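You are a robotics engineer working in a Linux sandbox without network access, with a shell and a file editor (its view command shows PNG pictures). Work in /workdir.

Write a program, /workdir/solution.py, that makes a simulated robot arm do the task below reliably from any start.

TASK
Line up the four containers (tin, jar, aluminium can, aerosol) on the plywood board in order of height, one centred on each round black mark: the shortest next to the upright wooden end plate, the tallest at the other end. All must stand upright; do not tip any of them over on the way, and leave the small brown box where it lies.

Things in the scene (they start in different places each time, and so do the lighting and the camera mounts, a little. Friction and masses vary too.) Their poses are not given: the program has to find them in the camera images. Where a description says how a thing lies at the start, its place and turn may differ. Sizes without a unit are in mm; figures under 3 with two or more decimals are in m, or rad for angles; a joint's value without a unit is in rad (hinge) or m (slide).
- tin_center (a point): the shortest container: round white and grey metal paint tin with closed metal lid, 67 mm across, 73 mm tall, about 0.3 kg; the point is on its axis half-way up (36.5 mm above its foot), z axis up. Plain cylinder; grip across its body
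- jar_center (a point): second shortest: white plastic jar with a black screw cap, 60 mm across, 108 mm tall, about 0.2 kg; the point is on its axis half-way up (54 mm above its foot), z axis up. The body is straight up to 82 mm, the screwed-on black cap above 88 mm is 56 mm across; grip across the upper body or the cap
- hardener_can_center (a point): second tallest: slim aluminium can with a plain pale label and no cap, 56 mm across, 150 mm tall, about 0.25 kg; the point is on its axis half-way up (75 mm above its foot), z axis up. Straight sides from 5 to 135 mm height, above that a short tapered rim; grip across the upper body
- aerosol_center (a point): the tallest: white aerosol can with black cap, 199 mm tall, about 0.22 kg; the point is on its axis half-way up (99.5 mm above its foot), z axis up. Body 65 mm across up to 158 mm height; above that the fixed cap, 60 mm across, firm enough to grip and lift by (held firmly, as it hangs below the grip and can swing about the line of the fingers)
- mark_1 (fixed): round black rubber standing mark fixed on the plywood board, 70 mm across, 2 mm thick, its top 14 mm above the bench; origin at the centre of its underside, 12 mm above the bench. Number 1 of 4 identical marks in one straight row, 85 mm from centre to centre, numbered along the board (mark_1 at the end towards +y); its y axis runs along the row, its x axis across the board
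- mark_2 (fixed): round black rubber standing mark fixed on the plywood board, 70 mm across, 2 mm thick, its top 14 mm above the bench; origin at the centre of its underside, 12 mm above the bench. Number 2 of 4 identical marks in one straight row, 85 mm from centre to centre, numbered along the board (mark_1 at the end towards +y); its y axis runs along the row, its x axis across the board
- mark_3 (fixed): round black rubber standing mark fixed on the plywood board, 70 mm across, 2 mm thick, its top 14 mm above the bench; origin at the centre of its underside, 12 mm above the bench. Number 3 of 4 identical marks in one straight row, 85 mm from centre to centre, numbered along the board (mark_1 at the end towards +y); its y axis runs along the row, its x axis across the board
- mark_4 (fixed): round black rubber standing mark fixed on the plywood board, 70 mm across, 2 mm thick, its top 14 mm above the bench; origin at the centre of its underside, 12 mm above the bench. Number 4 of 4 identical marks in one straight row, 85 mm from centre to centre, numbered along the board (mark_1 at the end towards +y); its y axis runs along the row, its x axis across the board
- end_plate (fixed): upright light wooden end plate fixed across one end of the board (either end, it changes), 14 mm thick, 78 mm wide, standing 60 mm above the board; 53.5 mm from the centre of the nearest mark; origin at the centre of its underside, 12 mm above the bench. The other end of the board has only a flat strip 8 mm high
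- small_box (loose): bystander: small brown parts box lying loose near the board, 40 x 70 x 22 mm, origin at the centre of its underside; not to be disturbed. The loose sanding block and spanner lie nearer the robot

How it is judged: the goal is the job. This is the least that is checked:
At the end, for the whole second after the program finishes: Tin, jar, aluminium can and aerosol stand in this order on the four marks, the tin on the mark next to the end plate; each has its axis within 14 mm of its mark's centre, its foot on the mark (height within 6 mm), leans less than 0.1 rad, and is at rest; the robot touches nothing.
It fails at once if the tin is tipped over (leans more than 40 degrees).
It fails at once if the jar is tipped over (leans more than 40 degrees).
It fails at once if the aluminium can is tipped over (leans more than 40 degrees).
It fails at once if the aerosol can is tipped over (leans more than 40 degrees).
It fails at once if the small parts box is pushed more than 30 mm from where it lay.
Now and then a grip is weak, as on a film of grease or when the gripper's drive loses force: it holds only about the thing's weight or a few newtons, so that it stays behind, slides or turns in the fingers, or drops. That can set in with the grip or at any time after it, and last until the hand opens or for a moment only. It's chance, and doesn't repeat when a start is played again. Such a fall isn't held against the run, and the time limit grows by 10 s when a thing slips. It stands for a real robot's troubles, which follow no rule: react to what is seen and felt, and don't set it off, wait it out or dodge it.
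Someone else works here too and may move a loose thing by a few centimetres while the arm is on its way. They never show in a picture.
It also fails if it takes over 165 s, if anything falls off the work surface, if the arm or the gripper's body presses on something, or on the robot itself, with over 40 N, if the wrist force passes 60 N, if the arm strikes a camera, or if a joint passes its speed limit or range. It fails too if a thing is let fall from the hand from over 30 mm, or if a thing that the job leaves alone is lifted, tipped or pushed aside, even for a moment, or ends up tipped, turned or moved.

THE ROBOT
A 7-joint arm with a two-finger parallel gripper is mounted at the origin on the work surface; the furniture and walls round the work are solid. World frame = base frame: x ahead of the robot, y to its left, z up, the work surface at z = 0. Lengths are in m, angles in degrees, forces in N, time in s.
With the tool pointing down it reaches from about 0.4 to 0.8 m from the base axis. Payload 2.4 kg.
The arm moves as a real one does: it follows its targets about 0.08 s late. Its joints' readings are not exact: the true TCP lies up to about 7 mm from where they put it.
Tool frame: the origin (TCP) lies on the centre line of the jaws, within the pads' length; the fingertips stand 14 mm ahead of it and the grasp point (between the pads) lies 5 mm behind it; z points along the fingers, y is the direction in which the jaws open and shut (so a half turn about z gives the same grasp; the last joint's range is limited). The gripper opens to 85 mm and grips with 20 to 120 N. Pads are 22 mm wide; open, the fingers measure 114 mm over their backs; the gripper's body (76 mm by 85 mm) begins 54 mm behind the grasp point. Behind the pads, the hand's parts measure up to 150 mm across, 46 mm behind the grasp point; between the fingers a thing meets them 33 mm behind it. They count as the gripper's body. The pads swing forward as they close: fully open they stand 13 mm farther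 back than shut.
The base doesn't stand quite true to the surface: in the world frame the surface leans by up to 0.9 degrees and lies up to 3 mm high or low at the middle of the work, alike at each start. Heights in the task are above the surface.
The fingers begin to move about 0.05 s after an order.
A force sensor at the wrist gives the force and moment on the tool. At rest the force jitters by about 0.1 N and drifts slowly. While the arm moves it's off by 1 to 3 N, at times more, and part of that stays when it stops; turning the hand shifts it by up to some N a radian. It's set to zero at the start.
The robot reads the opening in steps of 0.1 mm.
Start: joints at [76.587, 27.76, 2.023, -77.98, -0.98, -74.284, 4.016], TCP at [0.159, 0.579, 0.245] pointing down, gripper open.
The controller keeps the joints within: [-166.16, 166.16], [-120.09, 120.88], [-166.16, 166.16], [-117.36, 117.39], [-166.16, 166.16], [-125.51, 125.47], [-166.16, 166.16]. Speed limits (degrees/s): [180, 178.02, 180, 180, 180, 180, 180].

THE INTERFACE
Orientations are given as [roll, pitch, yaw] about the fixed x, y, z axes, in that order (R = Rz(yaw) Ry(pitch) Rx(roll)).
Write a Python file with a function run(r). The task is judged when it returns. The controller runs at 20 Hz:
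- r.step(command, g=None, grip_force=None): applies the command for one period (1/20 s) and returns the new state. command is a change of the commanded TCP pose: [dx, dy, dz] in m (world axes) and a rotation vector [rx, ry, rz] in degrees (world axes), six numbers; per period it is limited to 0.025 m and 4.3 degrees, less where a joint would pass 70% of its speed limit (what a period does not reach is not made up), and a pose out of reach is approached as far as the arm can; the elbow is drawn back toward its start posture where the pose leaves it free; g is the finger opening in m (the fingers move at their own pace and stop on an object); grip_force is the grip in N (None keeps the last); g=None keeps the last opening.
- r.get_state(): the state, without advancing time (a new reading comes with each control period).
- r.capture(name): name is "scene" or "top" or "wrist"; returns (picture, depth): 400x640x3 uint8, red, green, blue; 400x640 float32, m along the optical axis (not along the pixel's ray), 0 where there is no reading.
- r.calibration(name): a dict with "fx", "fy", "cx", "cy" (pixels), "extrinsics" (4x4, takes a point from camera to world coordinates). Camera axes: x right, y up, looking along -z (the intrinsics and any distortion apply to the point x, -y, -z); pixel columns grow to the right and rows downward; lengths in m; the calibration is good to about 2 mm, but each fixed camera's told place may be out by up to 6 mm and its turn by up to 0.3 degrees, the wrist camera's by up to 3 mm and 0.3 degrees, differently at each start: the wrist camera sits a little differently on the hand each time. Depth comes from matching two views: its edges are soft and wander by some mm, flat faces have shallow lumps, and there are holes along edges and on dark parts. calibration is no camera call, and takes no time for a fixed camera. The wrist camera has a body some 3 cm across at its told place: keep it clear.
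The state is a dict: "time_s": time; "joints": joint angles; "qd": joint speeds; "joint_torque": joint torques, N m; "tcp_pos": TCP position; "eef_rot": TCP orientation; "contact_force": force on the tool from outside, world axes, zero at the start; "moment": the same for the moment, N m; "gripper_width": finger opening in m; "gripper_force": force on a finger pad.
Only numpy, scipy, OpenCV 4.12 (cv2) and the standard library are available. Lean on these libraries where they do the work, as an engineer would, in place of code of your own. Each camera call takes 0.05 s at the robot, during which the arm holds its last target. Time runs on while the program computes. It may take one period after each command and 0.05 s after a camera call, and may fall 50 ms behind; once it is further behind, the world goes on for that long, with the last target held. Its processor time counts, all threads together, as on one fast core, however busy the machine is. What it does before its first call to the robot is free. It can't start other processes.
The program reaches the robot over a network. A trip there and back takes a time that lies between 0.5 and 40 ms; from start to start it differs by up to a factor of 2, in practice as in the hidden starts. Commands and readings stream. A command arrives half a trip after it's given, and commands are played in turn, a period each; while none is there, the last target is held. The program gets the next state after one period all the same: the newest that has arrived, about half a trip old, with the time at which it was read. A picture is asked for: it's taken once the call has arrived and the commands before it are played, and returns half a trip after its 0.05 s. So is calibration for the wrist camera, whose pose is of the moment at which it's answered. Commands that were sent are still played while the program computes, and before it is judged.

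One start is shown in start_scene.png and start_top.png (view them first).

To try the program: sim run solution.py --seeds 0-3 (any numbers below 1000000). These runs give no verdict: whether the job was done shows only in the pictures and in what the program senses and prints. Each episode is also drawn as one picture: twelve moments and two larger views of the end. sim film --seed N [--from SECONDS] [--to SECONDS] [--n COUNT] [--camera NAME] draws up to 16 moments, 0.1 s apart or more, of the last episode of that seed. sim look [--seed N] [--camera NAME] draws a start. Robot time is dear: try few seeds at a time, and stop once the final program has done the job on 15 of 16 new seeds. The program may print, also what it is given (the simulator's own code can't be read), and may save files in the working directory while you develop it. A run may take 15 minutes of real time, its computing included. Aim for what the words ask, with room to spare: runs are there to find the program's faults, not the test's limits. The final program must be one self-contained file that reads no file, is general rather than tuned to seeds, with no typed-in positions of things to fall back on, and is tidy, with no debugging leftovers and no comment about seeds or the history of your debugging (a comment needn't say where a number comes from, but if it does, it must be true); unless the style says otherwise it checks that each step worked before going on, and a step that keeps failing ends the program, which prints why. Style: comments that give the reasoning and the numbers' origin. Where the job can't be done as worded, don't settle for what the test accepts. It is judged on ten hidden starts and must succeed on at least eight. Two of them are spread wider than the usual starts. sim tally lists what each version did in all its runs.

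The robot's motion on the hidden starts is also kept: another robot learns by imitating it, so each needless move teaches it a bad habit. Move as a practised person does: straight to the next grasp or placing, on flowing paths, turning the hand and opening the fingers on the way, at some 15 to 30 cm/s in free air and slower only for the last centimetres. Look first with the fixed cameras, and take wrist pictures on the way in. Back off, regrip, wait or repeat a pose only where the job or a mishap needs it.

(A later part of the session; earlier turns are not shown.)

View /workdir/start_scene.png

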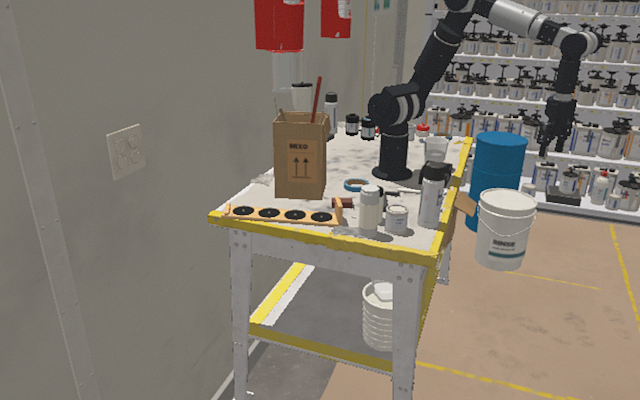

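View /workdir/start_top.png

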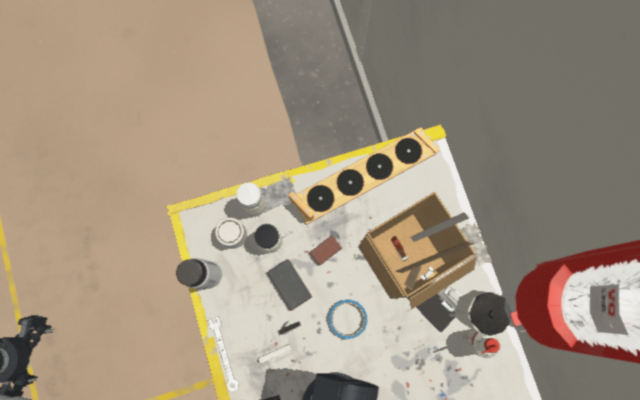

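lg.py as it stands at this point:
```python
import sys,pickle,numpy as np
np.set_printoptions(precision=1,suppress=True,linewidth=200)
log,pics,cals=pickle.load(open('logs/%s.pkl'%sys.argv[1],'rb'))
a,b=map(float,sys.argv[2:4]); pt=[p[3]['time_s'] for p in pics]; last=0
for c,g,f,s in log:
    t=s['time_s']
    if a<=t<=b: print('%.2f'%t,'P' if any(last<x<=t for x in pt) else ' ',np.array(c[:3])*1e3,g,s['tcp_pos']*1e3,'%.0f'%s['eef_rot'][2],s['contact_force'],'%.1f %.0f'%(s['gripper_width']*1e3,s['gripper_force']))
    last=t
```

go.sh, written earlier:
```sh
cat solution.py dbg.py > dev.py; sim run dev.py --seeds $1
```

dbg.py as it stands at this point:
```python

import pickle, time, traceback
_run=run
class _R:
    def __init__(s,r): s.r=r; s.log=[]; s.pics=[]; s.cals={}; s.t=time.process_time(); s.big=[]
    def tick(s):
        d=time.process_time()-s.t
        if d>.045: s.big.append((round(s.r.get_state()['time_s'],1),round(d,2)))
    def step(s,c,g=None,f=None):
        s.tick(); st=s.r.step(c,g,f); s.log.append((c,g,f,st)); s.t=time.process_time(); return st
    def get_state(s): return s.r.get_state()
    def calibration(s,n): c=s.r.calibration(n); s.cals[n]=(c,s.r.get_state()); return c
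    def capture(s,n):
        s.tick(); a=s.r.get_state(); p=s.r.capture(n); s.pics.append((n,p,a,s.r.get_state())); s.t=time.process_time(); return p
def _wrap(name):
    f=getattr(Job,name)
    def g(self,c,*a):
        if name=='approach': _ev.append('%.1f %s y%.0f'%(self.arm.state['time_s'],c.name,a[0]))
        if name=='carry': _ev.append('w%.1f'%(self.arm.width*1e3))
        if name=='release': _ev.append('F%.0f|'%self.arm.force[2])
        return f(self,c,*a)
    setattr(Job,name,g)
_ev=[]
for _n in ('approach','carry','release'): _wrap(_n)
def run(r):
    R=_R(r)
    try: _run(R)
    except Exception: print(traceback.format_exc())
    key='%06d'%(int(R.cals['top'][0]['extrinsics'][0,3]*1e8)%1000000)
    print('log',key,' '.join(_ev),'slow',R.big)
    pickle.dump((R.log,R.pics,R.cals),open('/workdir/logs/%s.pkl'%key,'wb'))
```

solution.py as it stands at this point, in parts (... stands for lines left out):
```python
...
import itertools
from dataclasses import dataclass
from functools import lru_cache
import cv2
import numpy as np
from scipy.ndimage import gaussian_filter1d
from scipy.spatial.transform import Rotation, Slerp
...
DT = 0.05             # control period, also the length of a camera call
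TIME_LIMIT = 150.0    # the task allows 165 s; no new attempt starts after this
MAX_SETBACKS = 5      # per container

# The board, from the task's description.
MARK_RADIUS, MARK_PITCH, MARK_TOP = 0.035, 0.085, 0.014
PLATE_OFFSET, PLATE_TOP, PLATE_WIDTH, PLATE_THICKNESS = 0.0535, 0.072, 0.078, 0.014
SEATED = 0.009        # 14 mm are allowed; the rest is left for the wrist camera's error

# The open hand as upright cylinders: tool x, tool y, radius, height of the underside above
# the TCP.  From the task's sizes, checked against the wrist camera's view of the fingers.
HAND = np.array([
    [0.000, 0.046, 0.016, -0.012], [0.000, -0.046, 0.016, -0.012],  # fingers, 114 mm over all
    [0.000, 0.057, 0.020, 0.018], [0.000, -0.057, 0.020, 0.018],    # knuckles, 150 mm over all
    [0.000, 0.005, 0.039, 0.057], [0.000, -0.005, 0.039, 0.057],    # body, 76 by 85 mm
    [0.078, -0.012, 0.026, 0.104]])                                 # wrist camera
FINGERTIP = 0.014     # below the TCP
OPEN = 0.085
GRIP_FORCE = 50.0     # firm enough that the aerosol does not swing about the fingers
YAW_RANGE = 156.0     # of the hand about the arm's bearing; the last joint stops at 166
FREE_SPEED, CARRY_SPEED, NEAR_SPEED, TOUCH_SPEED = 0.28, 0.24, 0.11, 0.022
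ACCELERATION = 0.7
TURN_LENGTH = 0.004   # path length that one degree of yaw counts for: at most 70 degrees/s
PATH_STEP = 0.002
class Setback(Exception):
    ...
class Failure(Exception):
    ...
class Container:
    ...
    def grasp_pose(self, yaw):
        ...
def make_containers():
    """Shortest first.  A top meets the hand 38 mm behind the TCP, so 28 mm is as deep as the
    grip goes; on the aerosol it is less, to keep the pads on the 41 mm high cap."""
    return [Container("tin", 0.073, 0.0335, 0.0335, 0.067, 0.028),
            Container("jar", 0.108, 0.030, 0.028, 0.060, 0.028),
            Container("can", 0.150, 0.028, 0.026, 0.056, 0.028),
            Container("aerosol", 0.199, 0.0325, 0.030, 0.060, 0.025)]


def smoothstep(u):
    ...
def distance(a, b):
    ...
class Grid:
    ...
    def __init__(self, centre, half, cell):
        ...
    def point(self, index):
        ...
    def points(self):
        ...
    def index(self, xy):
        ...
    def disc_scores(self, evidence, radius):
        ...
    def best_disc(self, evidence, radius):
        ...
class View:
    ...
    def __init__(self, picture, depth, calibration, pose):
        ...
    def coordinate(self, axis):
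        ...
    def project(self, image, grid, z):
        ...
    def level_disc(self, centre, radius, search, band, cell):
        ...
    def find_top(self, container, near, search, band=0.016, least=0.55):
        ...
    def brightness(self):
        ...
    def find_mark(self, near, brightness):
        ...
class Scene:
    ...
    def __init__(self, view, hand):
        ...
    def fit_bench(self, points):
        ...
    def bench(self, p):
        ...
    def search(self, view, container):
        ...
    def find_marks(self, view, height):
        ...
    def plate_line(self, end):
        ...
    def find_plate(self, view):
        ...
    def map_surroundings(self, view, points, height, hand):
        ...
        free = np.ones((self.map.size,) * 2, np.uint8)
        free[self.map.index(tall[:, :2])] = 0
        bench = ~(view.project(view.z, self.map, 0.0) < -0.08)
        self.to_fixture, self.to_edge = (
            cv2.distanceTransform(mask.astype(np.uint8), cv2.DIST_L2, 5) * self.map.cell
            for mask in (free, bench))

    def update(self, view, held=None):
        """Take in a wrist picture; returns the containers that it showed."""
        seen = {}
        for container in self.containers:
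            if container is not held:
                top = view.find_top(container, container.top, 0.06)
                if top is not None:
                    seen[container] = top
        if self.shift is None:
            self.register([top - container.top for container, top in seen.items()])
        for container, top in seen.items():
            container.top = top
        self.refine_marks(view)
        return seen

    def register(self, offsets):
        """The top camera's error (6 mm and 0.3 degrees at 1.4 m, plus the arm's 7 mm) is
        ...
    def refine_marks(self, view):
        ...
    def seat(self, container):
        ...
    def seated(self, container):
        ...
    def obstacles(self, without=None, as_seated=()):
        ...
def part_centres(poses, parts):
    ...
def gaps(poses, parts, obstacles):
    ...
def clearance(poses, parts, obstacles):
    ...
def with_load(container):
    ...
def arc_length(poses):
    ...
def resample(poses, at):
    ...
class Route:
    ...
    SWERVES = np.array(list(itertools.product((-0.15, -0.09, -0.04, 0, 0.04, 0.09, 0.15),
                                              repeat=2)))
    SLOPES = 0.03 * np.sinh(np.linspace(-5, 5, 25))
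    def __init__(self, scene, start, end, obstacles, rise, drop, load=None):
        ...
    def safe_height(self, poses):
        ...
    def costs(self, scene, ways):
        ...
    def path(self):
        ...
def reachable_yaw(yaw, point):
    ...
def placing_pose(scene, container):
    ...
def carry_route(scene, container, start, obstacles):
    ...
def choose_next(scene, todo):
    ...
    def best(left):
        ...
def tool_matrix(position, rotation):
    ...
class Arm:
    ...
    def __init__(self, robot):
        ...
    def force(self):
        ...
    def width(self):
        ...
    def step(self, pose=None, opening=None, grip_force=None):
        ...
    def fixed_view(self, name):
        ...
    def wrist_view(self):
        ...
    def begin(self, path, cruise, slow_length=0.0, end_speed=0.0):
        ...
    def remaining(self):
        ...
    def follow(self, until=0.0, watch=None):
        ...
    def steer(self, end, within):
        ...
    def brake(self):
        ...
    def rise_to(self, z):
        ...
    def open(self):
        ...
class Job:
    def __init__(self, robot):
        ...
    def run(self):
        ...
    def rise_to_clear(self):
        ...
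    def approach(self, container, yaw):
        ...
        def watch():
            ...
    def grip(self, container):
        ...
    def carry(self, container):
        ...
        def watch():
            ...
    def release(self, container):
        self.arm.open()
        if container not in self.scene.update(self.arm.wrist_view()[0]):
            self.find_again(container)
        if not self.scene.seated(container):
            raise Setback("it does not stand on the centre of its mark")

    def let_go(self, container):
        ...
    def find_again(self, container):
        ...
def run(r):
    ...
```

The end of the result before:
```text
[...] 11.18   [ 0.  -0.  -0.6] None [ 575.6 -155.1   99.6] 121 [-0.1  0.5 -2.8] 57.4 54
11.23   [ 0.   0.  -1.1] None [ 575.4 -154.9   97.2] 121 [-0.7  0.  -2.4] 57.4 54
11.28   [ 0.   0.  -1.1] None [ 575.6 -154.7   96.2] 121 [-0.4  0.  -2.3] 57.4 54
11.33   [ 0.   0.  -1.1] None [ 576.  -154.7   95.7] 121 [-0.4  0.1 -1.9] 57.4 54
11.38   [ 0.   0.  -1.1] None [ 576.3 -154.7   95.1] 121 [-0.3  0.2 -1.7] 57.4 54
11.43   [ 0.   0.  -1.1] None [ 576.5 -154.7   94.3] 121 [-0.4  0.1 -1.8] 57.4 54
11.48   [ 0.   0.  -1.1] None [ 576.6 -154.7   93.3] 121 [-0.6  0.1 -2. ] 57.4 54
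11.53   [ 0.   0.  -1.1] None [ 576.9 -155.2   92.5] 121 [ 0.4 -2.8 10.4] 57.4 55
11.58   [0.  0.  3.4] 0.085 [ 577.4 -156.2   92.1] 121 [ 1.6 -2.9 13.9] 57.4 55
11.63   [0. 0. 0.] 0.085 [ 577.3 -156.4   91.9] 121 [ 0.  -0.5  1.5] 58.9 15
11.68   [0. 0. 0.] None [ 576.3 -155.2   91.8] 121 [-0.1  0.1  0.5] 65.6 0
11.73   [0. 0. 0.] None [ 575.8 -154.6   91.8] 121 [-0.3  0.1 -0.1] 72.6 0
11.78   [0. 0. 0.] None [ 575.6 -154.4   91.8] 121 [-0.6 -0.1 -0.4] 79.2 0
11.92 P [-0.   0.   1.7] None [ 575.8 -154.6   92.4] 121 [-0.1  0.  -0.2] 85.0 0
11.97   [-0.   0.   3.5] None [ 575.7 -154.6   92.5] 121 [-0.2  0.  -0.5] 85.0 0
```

```bash
cd /workdir; cat > rp.py <<'E'
import sys,pickle,numpy as np,cv2
import solution as S
np.set_printoptions(precision=1,suppress=True,linewidth=200)
log,pics,cals=pickle.load(open('logs/%s.pkl'%sys.argv[1],'rb'))
class F:
    i=0;j=0;s=cals['wrist'][1]
    def get_state(f): return f.s
    def calibration(f,n): return cals[n][0]
    def step(f,*a): f.s=log[f.i][3]; f.i+=1; return f.s
    def capture(f,n): f.s=pics[f.j][3]; f.j+=1; print('--pic',f.j-1,'%.2f'%f.s['time_s'],f.s['tcp_pos']*1e3); return pics[f.j-1][1]
ld=S.View.level_disc; sc=[0]
def l(s,*a): r=ld(s,*a); sc[0]=r[1]; return r
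S.View.level_disc=l
ft=S.View.find_top
def f(s,c,*a,**k):
    r=ft(s,c,*a,**k)
    if r is not None or sc[0]>.3: print('   ',c.name,None if r is None else r*1e3,'%.2f'%sc[0])
    return r
S.View.find_top=f
fm=S.View.find_mark
def g(s,n,b):
    r=fm(s,n,b)
    if r is not None: print('    mark',n*1e3,(r-n)*1e3)
    return r
S.View.find_mark=g
S.run(F())
E
python3 rp.py 989248; python3 rp.py 838303
```

```text
--pic 0 0.11 [158.7 578.6 245.2]
    tin [490. 208.  67.] 0.82
    jar [434.  287.  107.2] 0.75
    can [445.  100.  149.6] 0.74
    aerosol [338.  283.  198.5] 0.68
--pic 1 2.52 [479.7 220.2 194.4]
    tin [474.  240.   71.8] 0.97
    jar [433.  298.  111.5] 0.98
2.7 s, tin: things have moved, so the grasp is planned anew
--pic 2 5.21 [439.2 289.3 256.8]
    tin [473.  240.   71.1] 0.98
    jar [433.  298.  110.9] 0.98
    can [439.  114.  150.1] 0.93
    aerosol [334.  291.  202.6] 0.56
--pic 3 5.74 [433.  298.9 161. ]
    tin [473.  240.   71.9] 0.99
    jar [432.  297.  111.8] 0.98
--pic 4 10.58 [ 571.8 -112.3  154.9]
    mark [532.8 -76.5  16.9] [ 1.  -2.  -5.1]
    jar [571.8 -99.8 183.9] 0.76
--pic 5 11.87 [ 575.6 -154.4   92.1]
    jar [ 578.  -154.7  119.4] 0.87
    mark [533.8 -78.5  11.8] [1.  1.  0.6]
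--pic 6 14.10 [473.8 237.7 160. ]
    tin [475. 239.  72.] 0.98
--pic 7 18.28 [ 621.3 -223.2  139. ]
    jar [ 580.  -157.7  119.3] 0.97
    tin [ 622.8 -219.4  179.6] 0.76
--pic 8 19.73 [ 620.5 -228.2   50.5]
    tin [ 620.1 -226.    79.6] 0.82
    jar [ 580.  -158.7  119.5] 0.69
    can None 0.69
    aerosol None 0.69
--pic 9 21.76 [452.7  89.3 214. ]
    can [440.  113.  151.4] 0.97
    mark [491.5  -4.4  13.2] [-2.  -1.  -0.7]
    mark [534.6 -77.6  12.3] [-1.  -1.  -1.5]
--pic 10 24.14 [510.1 -27.5 177.7]
    can [505.9 -14.9 206.8] 0.74
--pic 11 25.48 [533.9 -79.6 133.6]
    can [534.5 -77.7 162.6] 0.91
    mark [491.3  -4.5  13.1] [-1.   0.   0.5]
--pic 12 27.57 [344.3 270.9 264.7]
    aerosol [334.  292.  202.7] 0.85
--pic 13 30.35 [465.   44.2 229. ]
    aerosol [458.5  58.6 247.6] 0.75
--pic 14 31.68 [492.   -8.4 193.3]
    can None 0.34
    aerosol [492.6  -3.5 212.1] 0.84
Done. Distance from the marks' centres: tin 1.9 mm, jar 8.3 mm, can 0.7 mm, aerosol 2.2 mm
--pic 0 0.10 [158.7 578.6 245.2]
    tin [398.  189.   74.6] 0.80
    jar [335.  268.  111.8] 0.84
    can [439. 287. 154.] 0.76
    aerosol [491.  171.  200.1] 0.54
--pic 1 2.56 [478.5 185.3 262.3]
    tin [391.  192.   73.6] 0.98
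    jar [336.  266.  113.4] 0.65
    can [437.  290.  153.6] 0.90
    aerosol [487.  176.  199.3] 0.87
    mark [539.3 -74.9  16.7] [ 2.   1.  -5.3]
--pic 2 5.79 [ 594.7 -189.   232.9]
    mark [541.3 -73.9  11.4] [ 2.  -2.   1.3]
    aerosol [ 589.1 -178.2  261.2] 0.72
--pic 3 7.12 [ 620.1 -228.5  181.4]
    aerosol [ 619.8 -227.6  207.9] 0.79
    mark [ 581.5 -151.7   11.6] [1. 3. 0.]
--pic 4 9.70 [445.4 264.4 220.2]
    tin [392.  192.   74.2] 0.98
    jar [335. 268. 114.] 0.98
    can [437.  292.  154.1] 0.98
--pic 5 13.18 [ 569.6 -111.6  187.8]
    mark [505.7   2.5  13.6] [-2.  -3.   0.3]
    mark [542.8 -75.1  12.9] [ 0.   0.  -0.5]
    can [567.8 -97.4 218.2] 0.79
--pic 6 14.42 [ 580.4 -153.8  134. ]
    can [ 584.2 -154.   161.4] 0.91
    aerosol None 0.91
    mark [542.8 -75.1  12.6] [0.  1.  0.4]
--pic 7 16.75 [345.2 250.7 178.4]
    tin [391.  193.   72.6] 0.98
    jar [333.  269.  112.4] 0.98
--pic 8 20.03 [520.9 -39.7 158.1]
    mark [504.5   1.6  13.9] [-1.  -1.  -0.7]
    jar [517.7 -28.9 191.9] 0.77
--pic 9 21.31 [540.7 -76.7  91.4]
    jar [542.4 -75.7 120.6] 0.91
    mark [504.1   1.1  13.6] [ 0.  -0.   0.7]
--pic 10 22.99 [402.4 172.5 141.1]
    tin [392.  193.   72.8] 0.99
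--pic 11 25.68 [503.5   3.  136.1]
    tin [504.4   8.4 171.2] 0.76
--pic 12 27.01 [501.6  -1.8  54.8]
    tin [502.1   0.1  83.9] 0.85
Done. Distance from the marks' centres: tin 2.2 mm, jar 1.0 mm, can 4.8 mm, aerosol 1.4 mm
```

```bash
cd /workdir; cat > ih.py <<'E'
import sys,pickle,numpy as np,cv2
import solution as S
from solution import *
np.set_printoptions(precision=1,suppress=True,linewidth=200)
ims=[]
for key in sys.argv[1:]:
  log,pics,cals=pickle.load(open('logs/%s.pkl'%key,'rb'))
  c,s=cals['wrist']; X=np.linalg.inv(tool_matrix(s['tcp_pos'],Rotation.from_euler('xyz',s['eef_rot'],degrees=True)))@c['extrinsics']
  T=np.diag([1.,-1,-1,1])@X
  for k,(n,p,a,b) in enumerate(pics):
    if n=='wrist' and .04<b['gripper_width']<.075:
      o=key+' %d w%.1f '%(k,b['gripper_width']*1e3)
      C=make_containers()[[.0657,.0576,.0545,.0566].index(min([.0657,.0576,.0545,.0566],key=lambda w:abs(w-b['gripper_width'])))]
      for pp in (p,pics[min(k+1,len(pics)-1)][1]):
        V=View(*pp,c,T); t=V.find_top(C,np.array([0,0,.02]),.02,band=.022,least=.3)
        if t is None: continue
        G=Grid((0,0),.05,.0005); z=V.project(V.z,G,t[2]); im=cv2.applyColorMap(np.nan_to_num(np.clip((z-t[2])/.01*128+128,0,255)).astype('u1'),cv2.COLORMAP_TURBO)
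        cv2.circle(im,tuple(int(x) for x in ((t[:2]+.05)/.0005)[::-1]),int(C.top_radius/.0005),(255,255,255)); ims.append(im)
        P=G.points(); m=(distance(P,t)<.018)&np.isfinite(z); w=np.linalg.lstsq(np.c_[P[m],np.ones(m.sum())],z[m],rcond=None)[0]
        o+=' %s %s tilt %s'%(C.name,t*1e3,np.degrees(w[:2]))
      print(o)
ims+=[ims[0]*0]*(-len(ims)%8)
cv2.imwrite('a.png',np.vstack([np.hstack(ims[i:i+8]) for i in range(0,len(ims),8)]))
E
python3 ih.py 989248 838303 810934 469900
```

View /workdir/a.png

```text
989248 4 w57.4  jar [ 2.  -2.  27.3] tilt [-1.2  0.4] jar [-2.  -1.  27.5] tilt [0.8 0.3]
989248 7 w65.9  tin [ 3.  -3.  28.4] tilt [1.  0.6] tin [ 2. -1. 29.] tilt [1.2 0.3]
989248 10 w54.5  can [ 1.  -2.  28.4] tilt [1.  0.5] can [ 1. -1. 29.] tilt [1.  0.4]
989248 13 w55.4  can [ 3.  -1.  18.1] tilt [3.1 0.9] can [ 4.  -3.  18.7] tilt [2.8 1.7]
838303 2 w56.7  aerosol [ 1.   0.  25.5] tilt [ 0.8 -0.8] aerosol [ 1.   0.  26.5] tilt [ 0.9 -1.3]
838303 5 w54.4  can [ 2.  -2.  27.2] tilt [0.8 0.1] can [-2.  -3.  27.4] tilt [1.6 0.8]
838303 8 w57.5  jar [ 1.  -3.  28.6] tilt [1.  0.9] jar [ 1.  -2.  29.2] tilt [1.2 0.7]
838303 11 w65.9  tin [ 1.  -3.  28.5] tilt [0.9 0.7] tin [ 1. -2. 29.] tilt [1.1 0.8]
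810934 3 w65.6  tin [ 2.   0.  27.2] tilt [1.  0.5] tin [ 1.   1.  27.9] tilt [1.2 0.3]
810934 6 w57.4  jar [ 2.   0.  27.8] tilt [-0.6  1.5] jar [-2.  2. 28.] tilt [1.2 0.3]
810934 9 w54.4  can [ 2.   1.  27.8] tilt [ 0.9 -0.4] can [ 2.  -2.  28.4] tilt [1.2 0.7]
810934 14 w56.5  aerosol [ 4.   0.  24.8] tilt [ 2.9 -0.5] aerosol [ 5.  -2.  25.4] tilt [3.  1.2]
469900 2 w57.0  aerosol [ 2.   0.  25.5] tilt [ 2.2 -1. ] aerosol [ 2.   1.  25.9] tilt [ 2.2 -1.3]
469900 5 w54.7  can [ 0.  -2.  28.7] tilt [1.3 0.7] can [ 0.  -1.  29.4] tilt [1.2 0.6]
469900 8 w57.7  jar [ 0.  -2.  28.7] tilt [1.3 0.2] jar [ 0.  -1.  29.3] tilt [1.1 0.3]
469900 11 w65.7  tin [ 2.  -2.  29.1] tilt [1.2 0.3] tin [ 1.  -1.  29.6] tilt [1.3 0.4]
```

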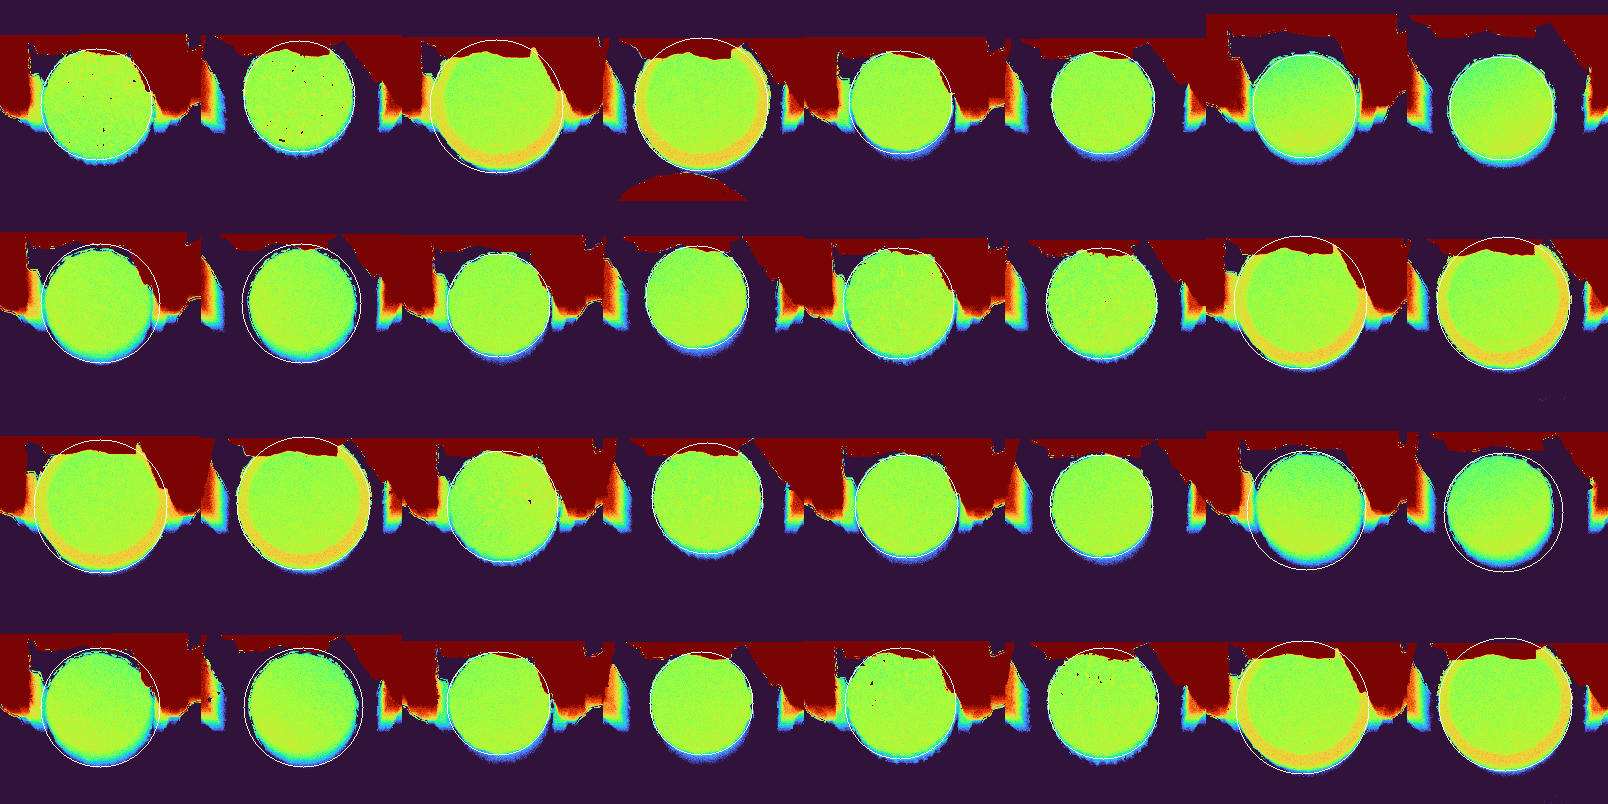

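```bash
cd /workdir; python3 - <<'E'
s=open('solution.py').read()
s=s.replace('Container("aerosol", 0.199, 0.0325, 0.030, 0.060, 0.025)','Container("aerosol", 0.199, 0.0325, 0.028, 0.057, 0.025)')
s=s.replace('0.0335, 0.0335, 0.067,','0.0335, 0.033, 0.066,').replace('0.030, 0.028, 0.060,','0.030, 0.028, 0.058,').replace('0.028, 0.026, 0.056,','0.028, 0.026, 0.055,')
s=s.replace('SEATED = 0.009 ','SEATED = 0.010 ')
s=s.replace('''        for container, top in seen.items():
            container.top = top
''','''        for container, top in seen.items():
            # A placed container was measured from close by and at rest; a passing view
            # overrules that only if it shows a real change.
            if (container is placed or not self.seated(container)
                    or distance(top, container.top) > 0.007):
                container.top = top
''').replace('def update(self, view, held=None):','def update(self, view, held=None, placed=None):').replace('self.scene.update(self.arm.wrist_view()[0]):','self.scene.update(self.arm.wrist_view()[0], placed=container):')
open('solution.py','w').write(s)
s=open('dbg.py').read()
s=s.replace("        if name=='release'","""        if name=='carry':
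            R=self.arm.robot; i=len(R.log); z=self.arm.pose[2]
            try: return f(self,c,*a)
            finally:
                L=[l[3] for l in R.log[i:] if l[1] is None]; w=[s for s in L if s['gripper_force']<35]
                if w: _ev.append('WEAK(%.2f-%.2f h%.0f)'%(w[0]['time_s'],w[-1]['time_s'],1e3*(w[0]['tcp_pos'][2]-z)))
                if L: _ev.append('dz%.0f'%(1e3*(L[-1]['tcp_pos'][2]-placing_pose(self.scene,c)[2])))
        if name=='release'""")
open('dbg.py','w').write(s)
E
time sh go.sh 4-15 | grep -v drawn
```

```text
seed 4: ran (28.82 s, 0.23 s of it while the program computed)
  peaks (forces smoothed over 0.04 s; joint_speed as a share of its limit): {'wrist_N': 21.48, 'joint_speed': 0.31}
  printed:
    Done. Distance from the marks' centres: tin 0.9 mm, jar 1.7 mm, can 0.1 mm, aerosol 2.0 mm
    log 026177 0.0 tin y48 w65.8 dz-5 F12| 8.3 jar y116 w57.8 dz-0 F21| 14.4 can y116 w54.6 dz-0 F23| 20.9 aerosol y116 w56.8 dz-1 F17| slow [(0.3, 0.14)]
seed 5: ran (31.37 s, 0.23 s of it while the program computed)
  peaks (forces smoothed over 0.04 s; joint_speed as a share of its limit): {'wrist_N': 25.84, 'joint_speed': 0.36}
  printed:
    Done. Distance from the marks' centres: tin 4.1 mm, jar 4.0 mm, can 2.2 mm, aerosol 1.0 mm
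    log 501234 0.0 tin y133 w65.9 dz-4 F27| 7.6 jar y43 w57.6 dz1 F17| 17.0 can y118 w54.7 dz-0 F23| 24.2 aerosol y118 w57.0 dz-1 F17| slow [(0.3, 0.14)]
seed 6: ran (27.27 s, 0.23 s of it while the program computed)
  peaks (forces smoothed over 0.04 s; joint_speed as a share of its limit): {'wrist_N': 37.24, 'joint_speed': 0.35}
  printed:
    Done. Distance from the marks' centres: tin 1.0 mm, jar 5.7 mm, can 1.4 mm, aerosol 4.1 mm
    log 280067 0.0 aerosol y119 w57.0 dz-3 F14| 7.7 can y119 w54.5 dz-1 F15| 13.9 jar y119 w57.3 WEAK(17.41-19.10 h14) dz5 F8| 19.9 tin y119 w65.6 dz-3 F36| slow [(0.3, 0.14)]
seed 7: ran (29.11 s, 0.23 s of it while the program computed)
  peaks (forces smoothed over 0.04 s; joint_speed as a share of its limit): {'wrist_N': 31.89, 'joint_speed': 0.34}
  printed:
    Done. Distance from the marks' centres: tin 1.0 mm, jar 1.3 mm, can 1.3 mm, aerosol 1.8 mm
    log 939372 0.0 aerosol y119 w56.7 dz-2 F17| 7.0 can y119 w54.5 dz-1 F16| 14.8 jar y119 w57.6 dz0 F25| 20.7 tin y119 w65.8 dz-3 F32| slow [(0.3, 0.14)]
seed 8: ran (27.81 s, 0.22 s of it while the program computed)
  peaks (forces smoothed over 0.04 s; joint_speed as a share of its limit): {'wrist_N': 35.0, 'joint_speed': 0.36}; upsets: ['tin was moved 16 mm at 9.9 s']
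  printed:
    Done. Distance from the marks' centres: tin 2.0 mm, jar 0.8 mm, can 2.3 mm, aerosol 2.3 mm
    log 379493 0.0 aerosol y122 w56.7 dz-3 F16| 7.4 can y122 w54.6 dz-1 F17| 13.7 jar y122 w57.4 dz-0 F27| 20.2 tin y122 w65.9 dz-5 F34| slow [(0.3, 0.15), (7.5, 0.05)]
seed 9: ran (30.67 s, 0.17 s of it while the program computed)
  peaks (forces smoothed over 0.04 s; joint_speed as a share of its limit): {'wrist_N': 20.36, 'joint_speed': 0.38}; upsets: ['tin was moved 22 mm at 2.8 s']
  printed:
    Done. Distance from the marks' centres: tin 6.4 mm, jar 1.1 mm, can 1.1 mm, aerosol 3.2 mm
    log 258329 0.0 tin y145 w65.8 dz-3 F-3| 7.7 jar y122 w57.6 dz-2 F22| 16.3 can y92 w54.5 dz-0 F20| 22.9 aerosol y122 w56.6 dz0 F16| slow [(0.3, 0.15)]
seed 10: ran (29.83 s, 0.17 s of it while the program computed)
  peaks (forces smoothed over 0.04 s; joint_speed as a share of its limit): {'wrist_N': 20.46, 'joint_speed': 0.29}
  printed:
    Done. Distance from the marks' centres: tin 1.4 mm, jar 1.4 mm, can 1.3 mm, aerosol 0.0 mm
    log 766448 0.0 tin y101 w65.7 dz-3 F14| 8.0 jar y86 w57.6 dz1 F19| 16.4 can y116 w54.7 dz-0 F21| 21.9 aerosol y116 w56.6 dz-1 F20| slow [(0.3, 0.16)]
seed 11: ran (28.52 s, 0.23 s of it while the program computed)
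  peaks (forces smoothed over 0.04 s; joint_speed as a share of its limit): {'wrist_N': 22.03, 'joint_speed': 0.37}
  printed:
    Done. Distance from the marks' centres: tin 2.2 mm, jar 2.2 mm, can 1.1 mm, aerosol 1.0 mm
    log 561495 0.0 tin y131 w65.7 dz-0 F6| 8.2 jar y108 w57.6 dz-1 F23| 14.5 can y116 w54.5 dz-0 F21| 20.4 aerosol y116 w56.8 dz-1 F17| slow [(0.3, 0.16)]
seed 12: ran (32.17 s, 0.33 s of it while the program computed)
  peaks (forces smoothed over 0.04 s; joint_speed as a share of its limit): {'wrist_N': 22.31, 'joint_speed': 0.24}
  printed:
    4.7 s, tin: it slipped out of the fingers
    Done. Distance from the marks' centres: tin 1.0 mm, jar 1.6 mm, can 2.4 mm, aerosol 4.2 mm
    log 963383 0.0 tin y87 w65.8 WEAK(3.50-4.60 h4) dz85 4.7 tin y87 w65.7 dz-3 F15| 11.1 jar y117 w57.4 dz-2 F24| 19.0 can y162 w54.4 dz0 F18| 25.4 aerosol y117 w56.2 dz4 F18| slow [(0.3, 0.16), (4.8, 0.1)]
seed 13: ran (27.46 s, 0.22 s of it while the program computed)
  peaks (forces smoothed over 0.04 s; joint_speed as a share of its limit): {'wrist_N': 30.41, 'joint_speed': 0.34}; upsets: ['tin was moved 32 mm at 2.3 s']
  printed:
    Done. Distance from the marks' centres: tin 1.4 mm, jar 0.8 mm, can 1.9 mm, aerosol 5.4 mm
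    log 854852 0.0 aerosol y117 w56.6 dz-3 F16| 7.4 can y117 w54.7 WEAK(13.06-13.06 h15) dz1 F18| 13.7 jar y117 w57.4 WEAK(17.24-17.29 h15) dz6 F20| 20.1 tin y117 w65.9 dz-5 F31| slow [(0.3, 0.15)]
seed 14: ran (28.65 s, 0.23 s of it while the program computed)
  peaks (forces smoothed over 0.04 s; joint_speed as a share of its limit): {'wrist_N': 23.93, 'joint_speed': 0.24}
  printed:
    Done. Distance from the marks' centres: tin 0.7 mm, jar 2.5 mm, can 1.6 mm, aerosol 1.4 mm
    log 444332 0.0 tin y87 w65.9 dz-3 F17| 7.9 jar y117 w57.5 dz-1 F23| 14.0 can y117 w54.5 dz-1 F21| 20.3 aerosol y117 w56.7 dz-1 F21| slow [(0.3, 0.16)]
seed 15: ran (27.66 s, 0.22 s of it while the program computed)
  peaks (forces smoothed over 0.04 s; joint_speed as a share of its limit): {'wrist_N': 28.54, 'joint_speed': 0.33}
  printed:
    Done. Distance from the marks' centres: tin 1.4 mm, jar 0.2 mm, can 5.7 mm, aerosol 5.6 mm
    log 819629 0.0 aerosol y116 w56.5 dz-2 F13| 7.6 can y108 w54.6 dz-1 F16| 13.9 jar y116 w57.3 dz-0 F25| 19.8 tin y116 w65.7 dz-4 F29| slow [(0.3, 0.15)]
12 run

real	2m11.547s
user	0m0.027s
sys	0m0.004s
```

```bash
cd /workdir; python3 lg.py 280067 17.1 19.9; echo; python3 lg.py 963383 3.2 4.4; echo; python3 lg.py 854852 12.8 13.6; echo; python3 lg.py 854852 17.0 17.7;echo; python3 lg.py 258329 6.6 7.7; echo; python3 lg.py 379493 26.2 27.2; python3 rp.py 258329 | head -30
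```

```text
17.11   [0. 0. 0.] None [452.7 258.6  84.4] 119 [-0.3  0.4  1.3] 57.3 53
17.16   [ 0.  -0.   1.7] None [452.7 258.6  84.4] 119 [-0.9 -0.2  1.4] 57.3 53
17.21   [ 0.  -0.   3.5] None [452.7 258.6  84.4] 119 [-1.3 -0.2 -0.8] 57.3 53
17.26   [ 0.  -0.   5.2] None [452.6 258.7  84.8] 119 [-0.8  0.5 -2.6] 57.3 54
17.31   [ 0.  -0.1  7. ] None [452.  258.4  86.9] 119 [-1.1  0.3 -3. ] 57.3 54
17.36   [ 0.1 -0.4  8.7] None [451.8 258.2  91.3] 119 [-1.7  0.3 -3. ] 57.5 49
17.41   [ 0.3 -1.2 10.4] None [451.9 258.2  98.1] 119 [-0.9  1.  -3.5] 57.9 35
17.46   [ 0.7 -2.6  9. ] None [452.3 258.  106.9] 119 [-1.   0.3 -3.5] 58.0 33
17.51   [ 1.1 -4.1  6.9] None [452.8 257.6 117. ] 119 [-0.1  1.1 -2.1] 58.0 33
17.56   [ 1.6 -6.1  5.8] None [453.6 256.3 127. ] 119 [-0.1  0.8 -1.7] 58.0 33
17.61   [ 2.3 -8.7  5.2] None [455.  253.5 135.4] 119 [-0.8  0.9 -1.3] 58.0 33
17.66   [  2.9 -10.7   4.6] None [456.5 248.2 142. ] 119 [-1.4  1.7 -1.9] 58.0 33
17.71   [  2.9 -10.9   4. ] None [458.4 240.1 147.2] 119 [-0.4  1.5 -2.2] 58.0 33
17.76   [  2.9 -11.    3.8] None [461.1 229.9 151.8] 119 [-0.4  0.8 -1.4] 58.0 33
17.81   [  3.  -11.1   3.5] None [464.3 218.7 156. ] 119 [-0.7  0.4 -1.6] 58.0 33
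17.86   [  3.  -11.2   3.2] None [467.4 207.1 159.8] 119 [-0.2  0.  -1.7] 58.0 33
17.91   [  3.  -11.2   3. ] None [470.2 195.6 163.2] 119 [-1.  -0.9 -1.1] 58.0 33
17.96   [  3.  -11.3   2.8] None [473.  184.1 166.3] 119 [-0.8 -0.3 -1.6] 58.0 33
18.01   [  3.  -11.3   2.7] None [475.9 172.8 169.2] 119 [-0.7  0.  -1.8] 58.0 33
18.06   [  3.  -11.3   2.6] None [479.  161.5 172. ] 119 [-0.5  0.5 -1. ] 58.0 33
18.11   [  3.  -11.4   2.4] None [482.  150.2 174.7] 119 [-0.8 -0.7 -2. ] 58.0 33
18.16   [  3.1 -11.4   2.1] None [485.1 138.9 177.3] 119 [-0.6 -1.1 -2. ] 58.0 33
18.21   [  3.1 -11.5   1.5] None [488.1 127.6 179.7] 119 [-0.8 -0.  -1.9] 58.0 33
18.26   [  3.1 -11.6   0.9] None [491.3 116.2 181.9] 119 [-0.7 -0.3 -2.3] 58.0 33
18.31   [  3.1 -11.6   0.4] None [494.4 104.7 183.7] 119 [-1.  -0.1 -2.2] 58.0 33
18.36   [  3.1 -11.6   0.1] None [497.6  93.3 185.3] 119 [-1.5 -0.1 -1.8] 58.0 33
18.41   [  3.1 -11.6  -0.2] None [500.8  81.7 186.3] 119 [-0.7  0.3 -1.5] 58.0 33
18.46   [  3.1 -11.6  -0.7] None [504.   70.1 186.7] 119 [-0.7  0.6 -1.9] 58.0 33
18.51   [  3.1 -11.5  -1.6] None [507.1  58.5 186.6] 119 [-0.7  0.9 -0.9] 58.0 33
18.56   [  3.  -11.3  -2.8] None [510.2  46.9 186. ] 119 [-0.3  0.7 -2. ] 58.0 33
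18.61   [  2.9 -10.9  -4.1] None [513.   35.4 184.6] 119 [-0.1  0.4 -1.5] 58.0 33
18.66   [  2.8 -10.6  -4.9] None [516.   24.  182.3] 119 [-0.4 -0.2 -1. ] 58.0 33
18.71   [  2.8 -10.4  -5.4] None [519.1  13.  178.6] 119 [ 0.3 -0.5 -0.7] 58.0 33
18.76   [  2.8 -10.3  -5.6] None [521.9   2.3 173.9] 119 [-0.6  0.3 -1.4] 58.0 33
18.81   [  2.7 -10.2  -5.7] None [524.6  -8.1 168.5] 119 [-0.5  0.6 -0.7] 58.0 33
18.95 P [  2.3 -10.3  -5.7] None [529.8 -32.3 154.7] 119 [-0.7 -1.8 -3. ] 58.0 31
19.00   [  1.7 -10.2  -6.1] None [530.2 -34.1 153.3] 119 [-1.8  2.3 -1.1] 58.0 29
19.05   [ 1.2 -8.  -6.2] None [532.4 -39.3 151. ] 119 [-1.1  3.2 -0.8] 58.0 28
19.10   [ 0.9 -5.5 -6.3] None [534.9 -48.1 146.4] 119 [-0.9 -0.2 -0.5] 58.0 25
19.15   [ 0.6 -3.1 -5.8] None [536.3 -57.1 140.2] 119 [-2.1 -1.3 -1.8] 56.7 53
19.20   [ 0.5 -1.7 -5.2] None [537.4 -64.4 133.7] 119 [-1.7 -1.1 -1.9] 56.6 53
19.25   [ 0.3 -1.1 -5.4] None [538.3 -69.1 127.3] 119 [-1.1 -1.1 -2.7] 56.6 53
19.30   [ 0.2 -0.7 -5.4] None [538.7 -71.3 121.2] 119 [-0.8 -0.3 -2.2] 56.6 53
19.35   [ 0.1 -0.4 -4.5] None [538.8 -72.  115.5] 119 [-0.6 -0.3 -1.9] 56.6 53
19.40   [ 0.  -0.2 -2.5] None [538.8 -72.1 109.9] 119 [-0.7 -0.1 -2. ] 56.6 53
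19.45   [ 0.  -0.1 -1.1] None [538.6 -72.1 105. ] 119 [-0.6 -0.2 -2.2] 56.6 53
19.50   [ 0.  -0.  -0.1] None [538.3 -72.  101.5] 119 [-0.9  0.5 -2.7] 56.6 53
19.55   [ 0.   0.  -1.1] None [538.1 -71.9  99.8] 119 [-2.5  2.1  6.3] 56.6 54
19.60   [0. 0. 1.] 0.085 [538.1 -71.8  99.7] 119 [-3.5  1.4  8.3] 56.6 55
19.65   [0. 0. 0.] 0.085 [538.3 -71.8  99.7] 119 [-0.5  0.3  1.8] 57.2 38
19.70   [0. 0. 0.] None [539.  -71.9  99.6] 119 [-0.4  0.2  1.1] 63.6 0
19.75   [0. 0. 0.] None [539.1 -72.   99.6] 119 [-0.6  0.1  0.6] 70.6 0
19.80   [0. 0. 0.] None [539.1 -72.1  99.6] 119 [-0.6  0.1  0.2] 77.4 0

3.20   [0. 0. 0.] None [456.9 311.1  45.2] 87 [-0.1 -0.2  0. ] 69.8 0
3.25   [0. 0. 0.] None [457.3 311.2  45.7] 87 [ 0.1  1.1 14.1] 65.9 55
3.30   [0. 0. 0.] None [457.3 311.2  45.9] 87 [ 0.5 -0.4  0. ] 65.8 56
3.35   [ 0.  -0.   1.7] None [457.3 311.2  45.8] 87 [-0.2  0.   3.8] 65.8 57
3.40   [ 0.  -0.   3.5] None [457.1 311.2  46. ] 87 [-0.7 -0.2 -1. ] 65.8 54
3.45   [ 0.  -0.   5.2] None [456.7 311.   47.2] 87 [ 0.1  0.1 -3.3] 65.8 44
3.50   [ 0. -0.  7.] None [455.9 310.3  50. ] 87 [-0.3  0.1 -2. ] 66.2 15
3.55   [ 0.  -0.   8.7] None [455.3 309.8  55.1] 87 [-0.3  0.3 -2.1] 66.2 12
3.60   [ 0.  -0.1 10.5] None [455.3 309.8  62.6] 87 [ 0.1 -0.  -1.9] 66.2 9
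3.65   [ 0.1 -0.4 12. ] None [455.8 310.2  72.1] 87 [-0.4 -0.2  0.2] 66.2 5
3.70   [ 0.2 -0.8 12. ] None [455.8 310.4  83. ] 87 [-2.4 -1.   0.6] 64.6 0
3.75   [ 0.4 -1.4 11.9] None [455.9 310.5  95.1] 87 [-0.5  0.2 -0.1] 57.3 0
3.80   [ 0.6 -2.  11.8] None [456.3 310.2 107.5] 87 [-0.7  0.1  0.1] 49.8 0
3.85   [ 0.5 -1.6  7.8] None [456.7 309.3 119.8] 87 [-0.4  1.  -0.5] 42.1 0
3.90   [ 0.2 -0.8  3.9] None [457.6 307.9 131.1] 87 [-0.5  0.6  0.2] 34.2 0
3.95   [0. 0. 0.] 0.085 [458.7 306.7 139.6] 87 [0.  0.4 1.6] 26.3 0
4.00   [0. 0. 0.] None [459.6 305.8 143.9] 87 [0.2 0.3 2.1] 24.8 0
4.05   [0. 0. 0.] None [459.6 305.2 144.4] 87 [-0.5  0.3  0.1] 31.8 0
4.10   [0. 0. 0.] None [459.6 304.7 143.8] 87 [-0.3  0.4  0.2] 39.3 0
4.15   [0. 0. 0.] None [459.6 304.3 143.2] 87 [-0.4  0.2 -0.2] 46.8 0
4.20   [0. 0. 0.] None [459.7 304.  142.6] 87 [-0.3  0.3 -0. ] 54.2 0
4.25   [0. 0. 0.] None [459.8 303.7 142.3] 87 [-0.   0.4 -0.1] 61.5 0
4.30   [0. 0. 0.] None [459.8 303.4 142.2] 87 [-0.   0.2  0.1] 68.6 0
4.35   [0. 0. 0.] None [459.8 303.3 142. ] 87 [-0.   0.2 -0.2] 75.5 0
4.40   [0. 0. 0.] None [459.6 303.4 141.9] 87 [-0.   0.1 -0. ] 82.1 0

12.81   [ 0.  -0.1 -3.3] None [ 581.7 -120.   151.5] 117 [ 0.4  0.3 -2.3] 54.7 53
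12.86   [ 0.  -0.1 -1.7] None [ 581.8 -119.8  146.6] 117 [ 1.  -0.1 -2.6] 54.7 53
12.91   [ 0.  -0.  -0.4] None [ 581.5 -119.6  142.6] 118 [ 0.6 -0.3 -3.4] 54.7 53
12.96   [ 0.   0.  -1.1] None [ 581.3 -119.5  140.2] 118 [-0.8 -0.4 -2.3] 54.7 53
13.01   [ 0.   0.  -1.1] None [ 581.5 -119.6  139.4] 118 [ 0.2 -0.1 -2.5] 54.6 52
13.06   [ 0.   0.  -1.1] None [ 581.9 -119.7  139.1] 118 [ 0.2 -0.6 -1.5] 55.3 26
13.11   [ 0.   0.  -1.1] None [ 582.3 -119.9  138.6] 118 [ 0.3 -0.7 -2.3] 54.2 58
13.16   [ 0.   0.  -1.1] None [ 582.3 -120.   137.7] 118 [ 0.2 -0.5 -2.4] 54.2 58
13.21   [ 0.   0.  -1.1] None [ 582.2 -120.   136.5] 118 [ 0.3 -0.3 -2.2] 54.2 58
13.26   [ 0.   0.  -1.1] None [ 582.5 -120.5  136.2] 118 [-0.   0.5 17.2] 54.2 60
13.31   [0. 0. 4.] 0.085 [ 582.7 -120.8  136.2] 118 [-2.1  1.2 18. ] 54.2 60
13.36   [0. 0. 0.] 0.085 [ 582.7 -120.9  136.1] 118 [-0.7 -0.3  7.7] 54.8 36
13.41   [0. 0. 0.] None [ 582.7 -120.6  135.9] 117 [ 0.4 -0.6  0.7] 61.3 0
13.46   [0. 0. 0.] None [ 582.6 -120.4  135.8] 117 [ 0.5 -0.3  0.2] 68.3 0
13.51   [0. 0. 0.] None [ 582.4 -120.3  135.8] 117 [ 0.3 -0.5  0.2] 75.2 0
13.56   [0. 0. 0.] None [ 582.2 -120.3  135.6] 117 [ 0.2 -0.4 -0. ] 81.7 0

17.04   [ 0.  -0.   3.5] None [356.6 250.6  85.9] 117 [ 0.1 -0.8 -1.6] 57.3 53
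17.09   [ 0.  -0.   5.2] None [356.6 250.6  86.4] 117 [ 0.4 -0.  -2.5] 57.3 53
17.14   [ 0.1 -0.1  7. ] None [356.2 250.3  88.7] 117 [ 0.  -0.4 -3. ] 57.3 53
17.19   [ 0.2 -0.4  8.7] None [356.  250.   93.3] 117 [-0.5 -0.3 -2.9] 57.3 53
17.24   [ 0.7 -1.1 10.4] None [356.2 250.  100.1] 117 [-0.3  0.1 -0.9] 58.6 19
17.29   [ 1.7 -2.6 10.7] None [356.7 249.8 108.6] 117 [ 0.4 -0.1 -1.1] 58.8 10
17.34   [ 2.7 -4.2  9.1] None [357.3 249.1 118.7] 118 [ 1.2 -0.1 -2.2] 56.4 53
17.39   [ 4.2 -6.5  9.1] None [358.7 247.7 129.5] 118 [-0.   0.4 -1.9] 56.4 53
17.44   [ 4.8 -7.5  8. ] None [361.3 244.7 139.8] 118 [-0.8  0.4 -1.6] 56.4 53
17.49   [ 5.2 -8.1  7.2] None [365.  239.4 149.2] 118 [-0.2  0.3 -1.3] 56.4 53
17.54   [ 5.5 -8.6  6.3] None [369.7 232.3 157.6] 118 [ 0.  -0.5 -1.5] 56.4 53
17.59   [ 5.9 -9.3  4.8] None [374.9 224.2 165.1] 118 [ 0.3 -0.  -1.7] 56.4 53
17.64   [ 6.3 -9.8  2.9] None [380.5 215.5 171.6] 118 [-0.4  0.1 -1. ] 56.4 53
17.69   [  6.4 -10.    1.3] None [386.5 206.4 176.8] 118 [-0.1  0.3 -0.9] 56.4 53

6.61   [ 1.3 -2.2 -4.8] None [ 622.2 -217.    95.4] 122 [ 1.1 -0.4 -2.4] 65.8 56
6.66   [ 0.9 -1.3 -5.3] None [ 623.5 -221.    90.6] 122 [-0.2  0.4 -1.9] 65.8 56
6.71   [ 0.5 -0.7 -5.4] None [ 624.3 -223.1   84.9] 122 [ 0.2 -0.1 -2.6] 65.8 56
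6.76   [ 0.3 -0.4 -4.7] None [ 625.3 -224.    79.3] 122 [-0.1  0.1 -2.9] 65.8 56
6.81   [ 0.1 -0.2 -2.6] None [ 626.4 -224.3   74.2] 122 [ 0.2  0.3 -2.5] 65.8 56
6.86   [ 0.1 -0.1 -1.1] None [ 626.8 -224.2   69.7] 122 [ 0.2  0.4 -3.1] 65.8 56
6.91   [ 0.  -0.  -0.2] None [ 626.6 -223.9   66.7] 122 [-0.1  0.5 -3.3] 65.8 56
6.96   [ 0.   0.  -1.1] None [ 626.6 -223.9   65.3] 122 [-0.4  0.3 -2.6] 65.8 56
7.01   [ 0.   0.  -1.1] None [ 626.7 -224.1   64.6] 122 [-0.5  0.5 -2.6] 65.8 56
7.06   [ 0.   0.  -1.1] None [ 627.  -224.3   63.8] 122 [-0.1  0.3 -2.4] 65.8 56
7.11   [ 0.   0.  -1.1] None [ 627.1 -224.4   62.9] 122 [ 0.1  0.2 -2.7] 65.8 56
7.16   [ 0.   0.  -1.1] None [ 627.1 -224.5   61.9] 122 [-0.1  0.1 -2.5] 65.8 56
7.21   [ 0.   0.  -1.1] None [ 627.1 -224.5   60.9] 122 [-0.   0.2 -2.5] 65.8 56
7.26   [ 0.   0.  -1.1] None [ 627.1 -224.6   59.9] 122 [-0.3  0.4 -2.6] 65.8 56
7.31   [ 0.   0.  -1.1] None [ 627.1 -224.7   59. ] 122 [-0.3  0.2 -2.5] 65.8 56
7.36   [ 0.   0.  -1.1] None [ 627.2 -224.8   58.1] 122 [-0.2  0.  -2.4] 65.8 56
7.41   [ 0.   0.  -1.1] None [ 627.2 -224.9   57.3] 122 [-0.2  0.4 -2.4] 65.8 56
7.46   [ 0.   0.  -1.1] None [ 627.3 -224.9   56.4] 122 [-0.2  0.5 -2.3] 65.8 56
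7.51   [0.  0.  2.7] 0.085 [ 627.4 -225.    55.6] 122 [-0.2  0.2 -2.6] 65.8 56
7.56   [0. 0. 0.] 0.085 [ 627.2 -224.9   55. ] 122 [-0.6  0.5 -0.7] 68.2 0
7.61   [0. 0. 0.] None [ 627.4 -225.2   55.5] 122 [-0.3  0.5 -0.1] 75.0 0
7.66   [0. 0. 0.] None [ 627.7 -225.3   56.3] 122 [-0.3  0.2  0.2] 81.5 0

26.22   [0.  0.  8.2] None [488.4  27.9  88.4] 122 [ 1.1  0.5 -0.5] 85.0 0
26.27   [0.  0.  6.5] None [489.   27.9  99. ] 122 [ 0.5 -0.2 -0.3] 85.0 0
26.32   [0.  0.  4.7] None [489.6  27.9 108.5] 122 [0.8 0.1 0.6] 85.0 0
26.37   [0. 0. 3.] None [490.1  28.  116. ] 122 [1.1 0.2 0.4] 85.0 0
26.42   [0.  0.  1.2] None [490.2  27.9 121.4] 122 [1.4 0.1 0.8] 85.0 0
26.47   [0.  0.  0.7] None [490.2  27.9 124.7] 122 [ 1.1 -0.2  0.7] 85.0 0
--pic 0 0.10 [158.7 578.6 245.2]
    tin [420.  126.   66.3] 0.73
    jar [384.  304.  105.1] 0.73
    can [403. 219. 144.] 0.78
    aerosol [480.  284.  194.6] 0.69
--pic 1 2.70 [411.2 141.9 214.6]
    tin [411.  128.   71.5] 0.98
    jar [374.  305.  112.7] 0.65
    can [394.  219.  153.1] 0.98
--pic 2 3.17 [411.5 127.6 122.3]
    tin [393.  118.   73.4] 0.98
    can [394.  218.  154.8] 0.82
--pic 3 6.31 [ 600.1 -181.9  101.7]
    tin [ 595.6 -169.4  129.2] 0.76
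--pic 4 7.74 [ 627.7 -225.3   56.7]
    tin [ 629.  -223.9   79.5] 0.91
    mark [ 583.6 -150.    15.6] [ 5.   4.  -3.8]
--pic 5 10.42 [384.7 281.7 264.7]
    jar [373.  307.  113.5] 0.96
    can [394.  220.  153.8] 0.96
    aerosol [468.  292.  201.7] 0.75
--pic 6 10.95 [372.6 306.8 166.4]
    jar [373.  308.  111.5] 0.97
    can None 0.34
--pic 7 14.93 [ 569.5 -106.6  154.1]
    mark [497.9  -2.3  13.4] [-1. -3.  1.]
    mark [543.2 -74.5  12.7] [-1.  -1.  -0.4]
    jar [567.1 -94.2 187.8] 0.74
--pic 8 16.26 [ 586.6 -149.6   89.3]
    jar [ 587.4 -147.6  119.2] 0.87
```

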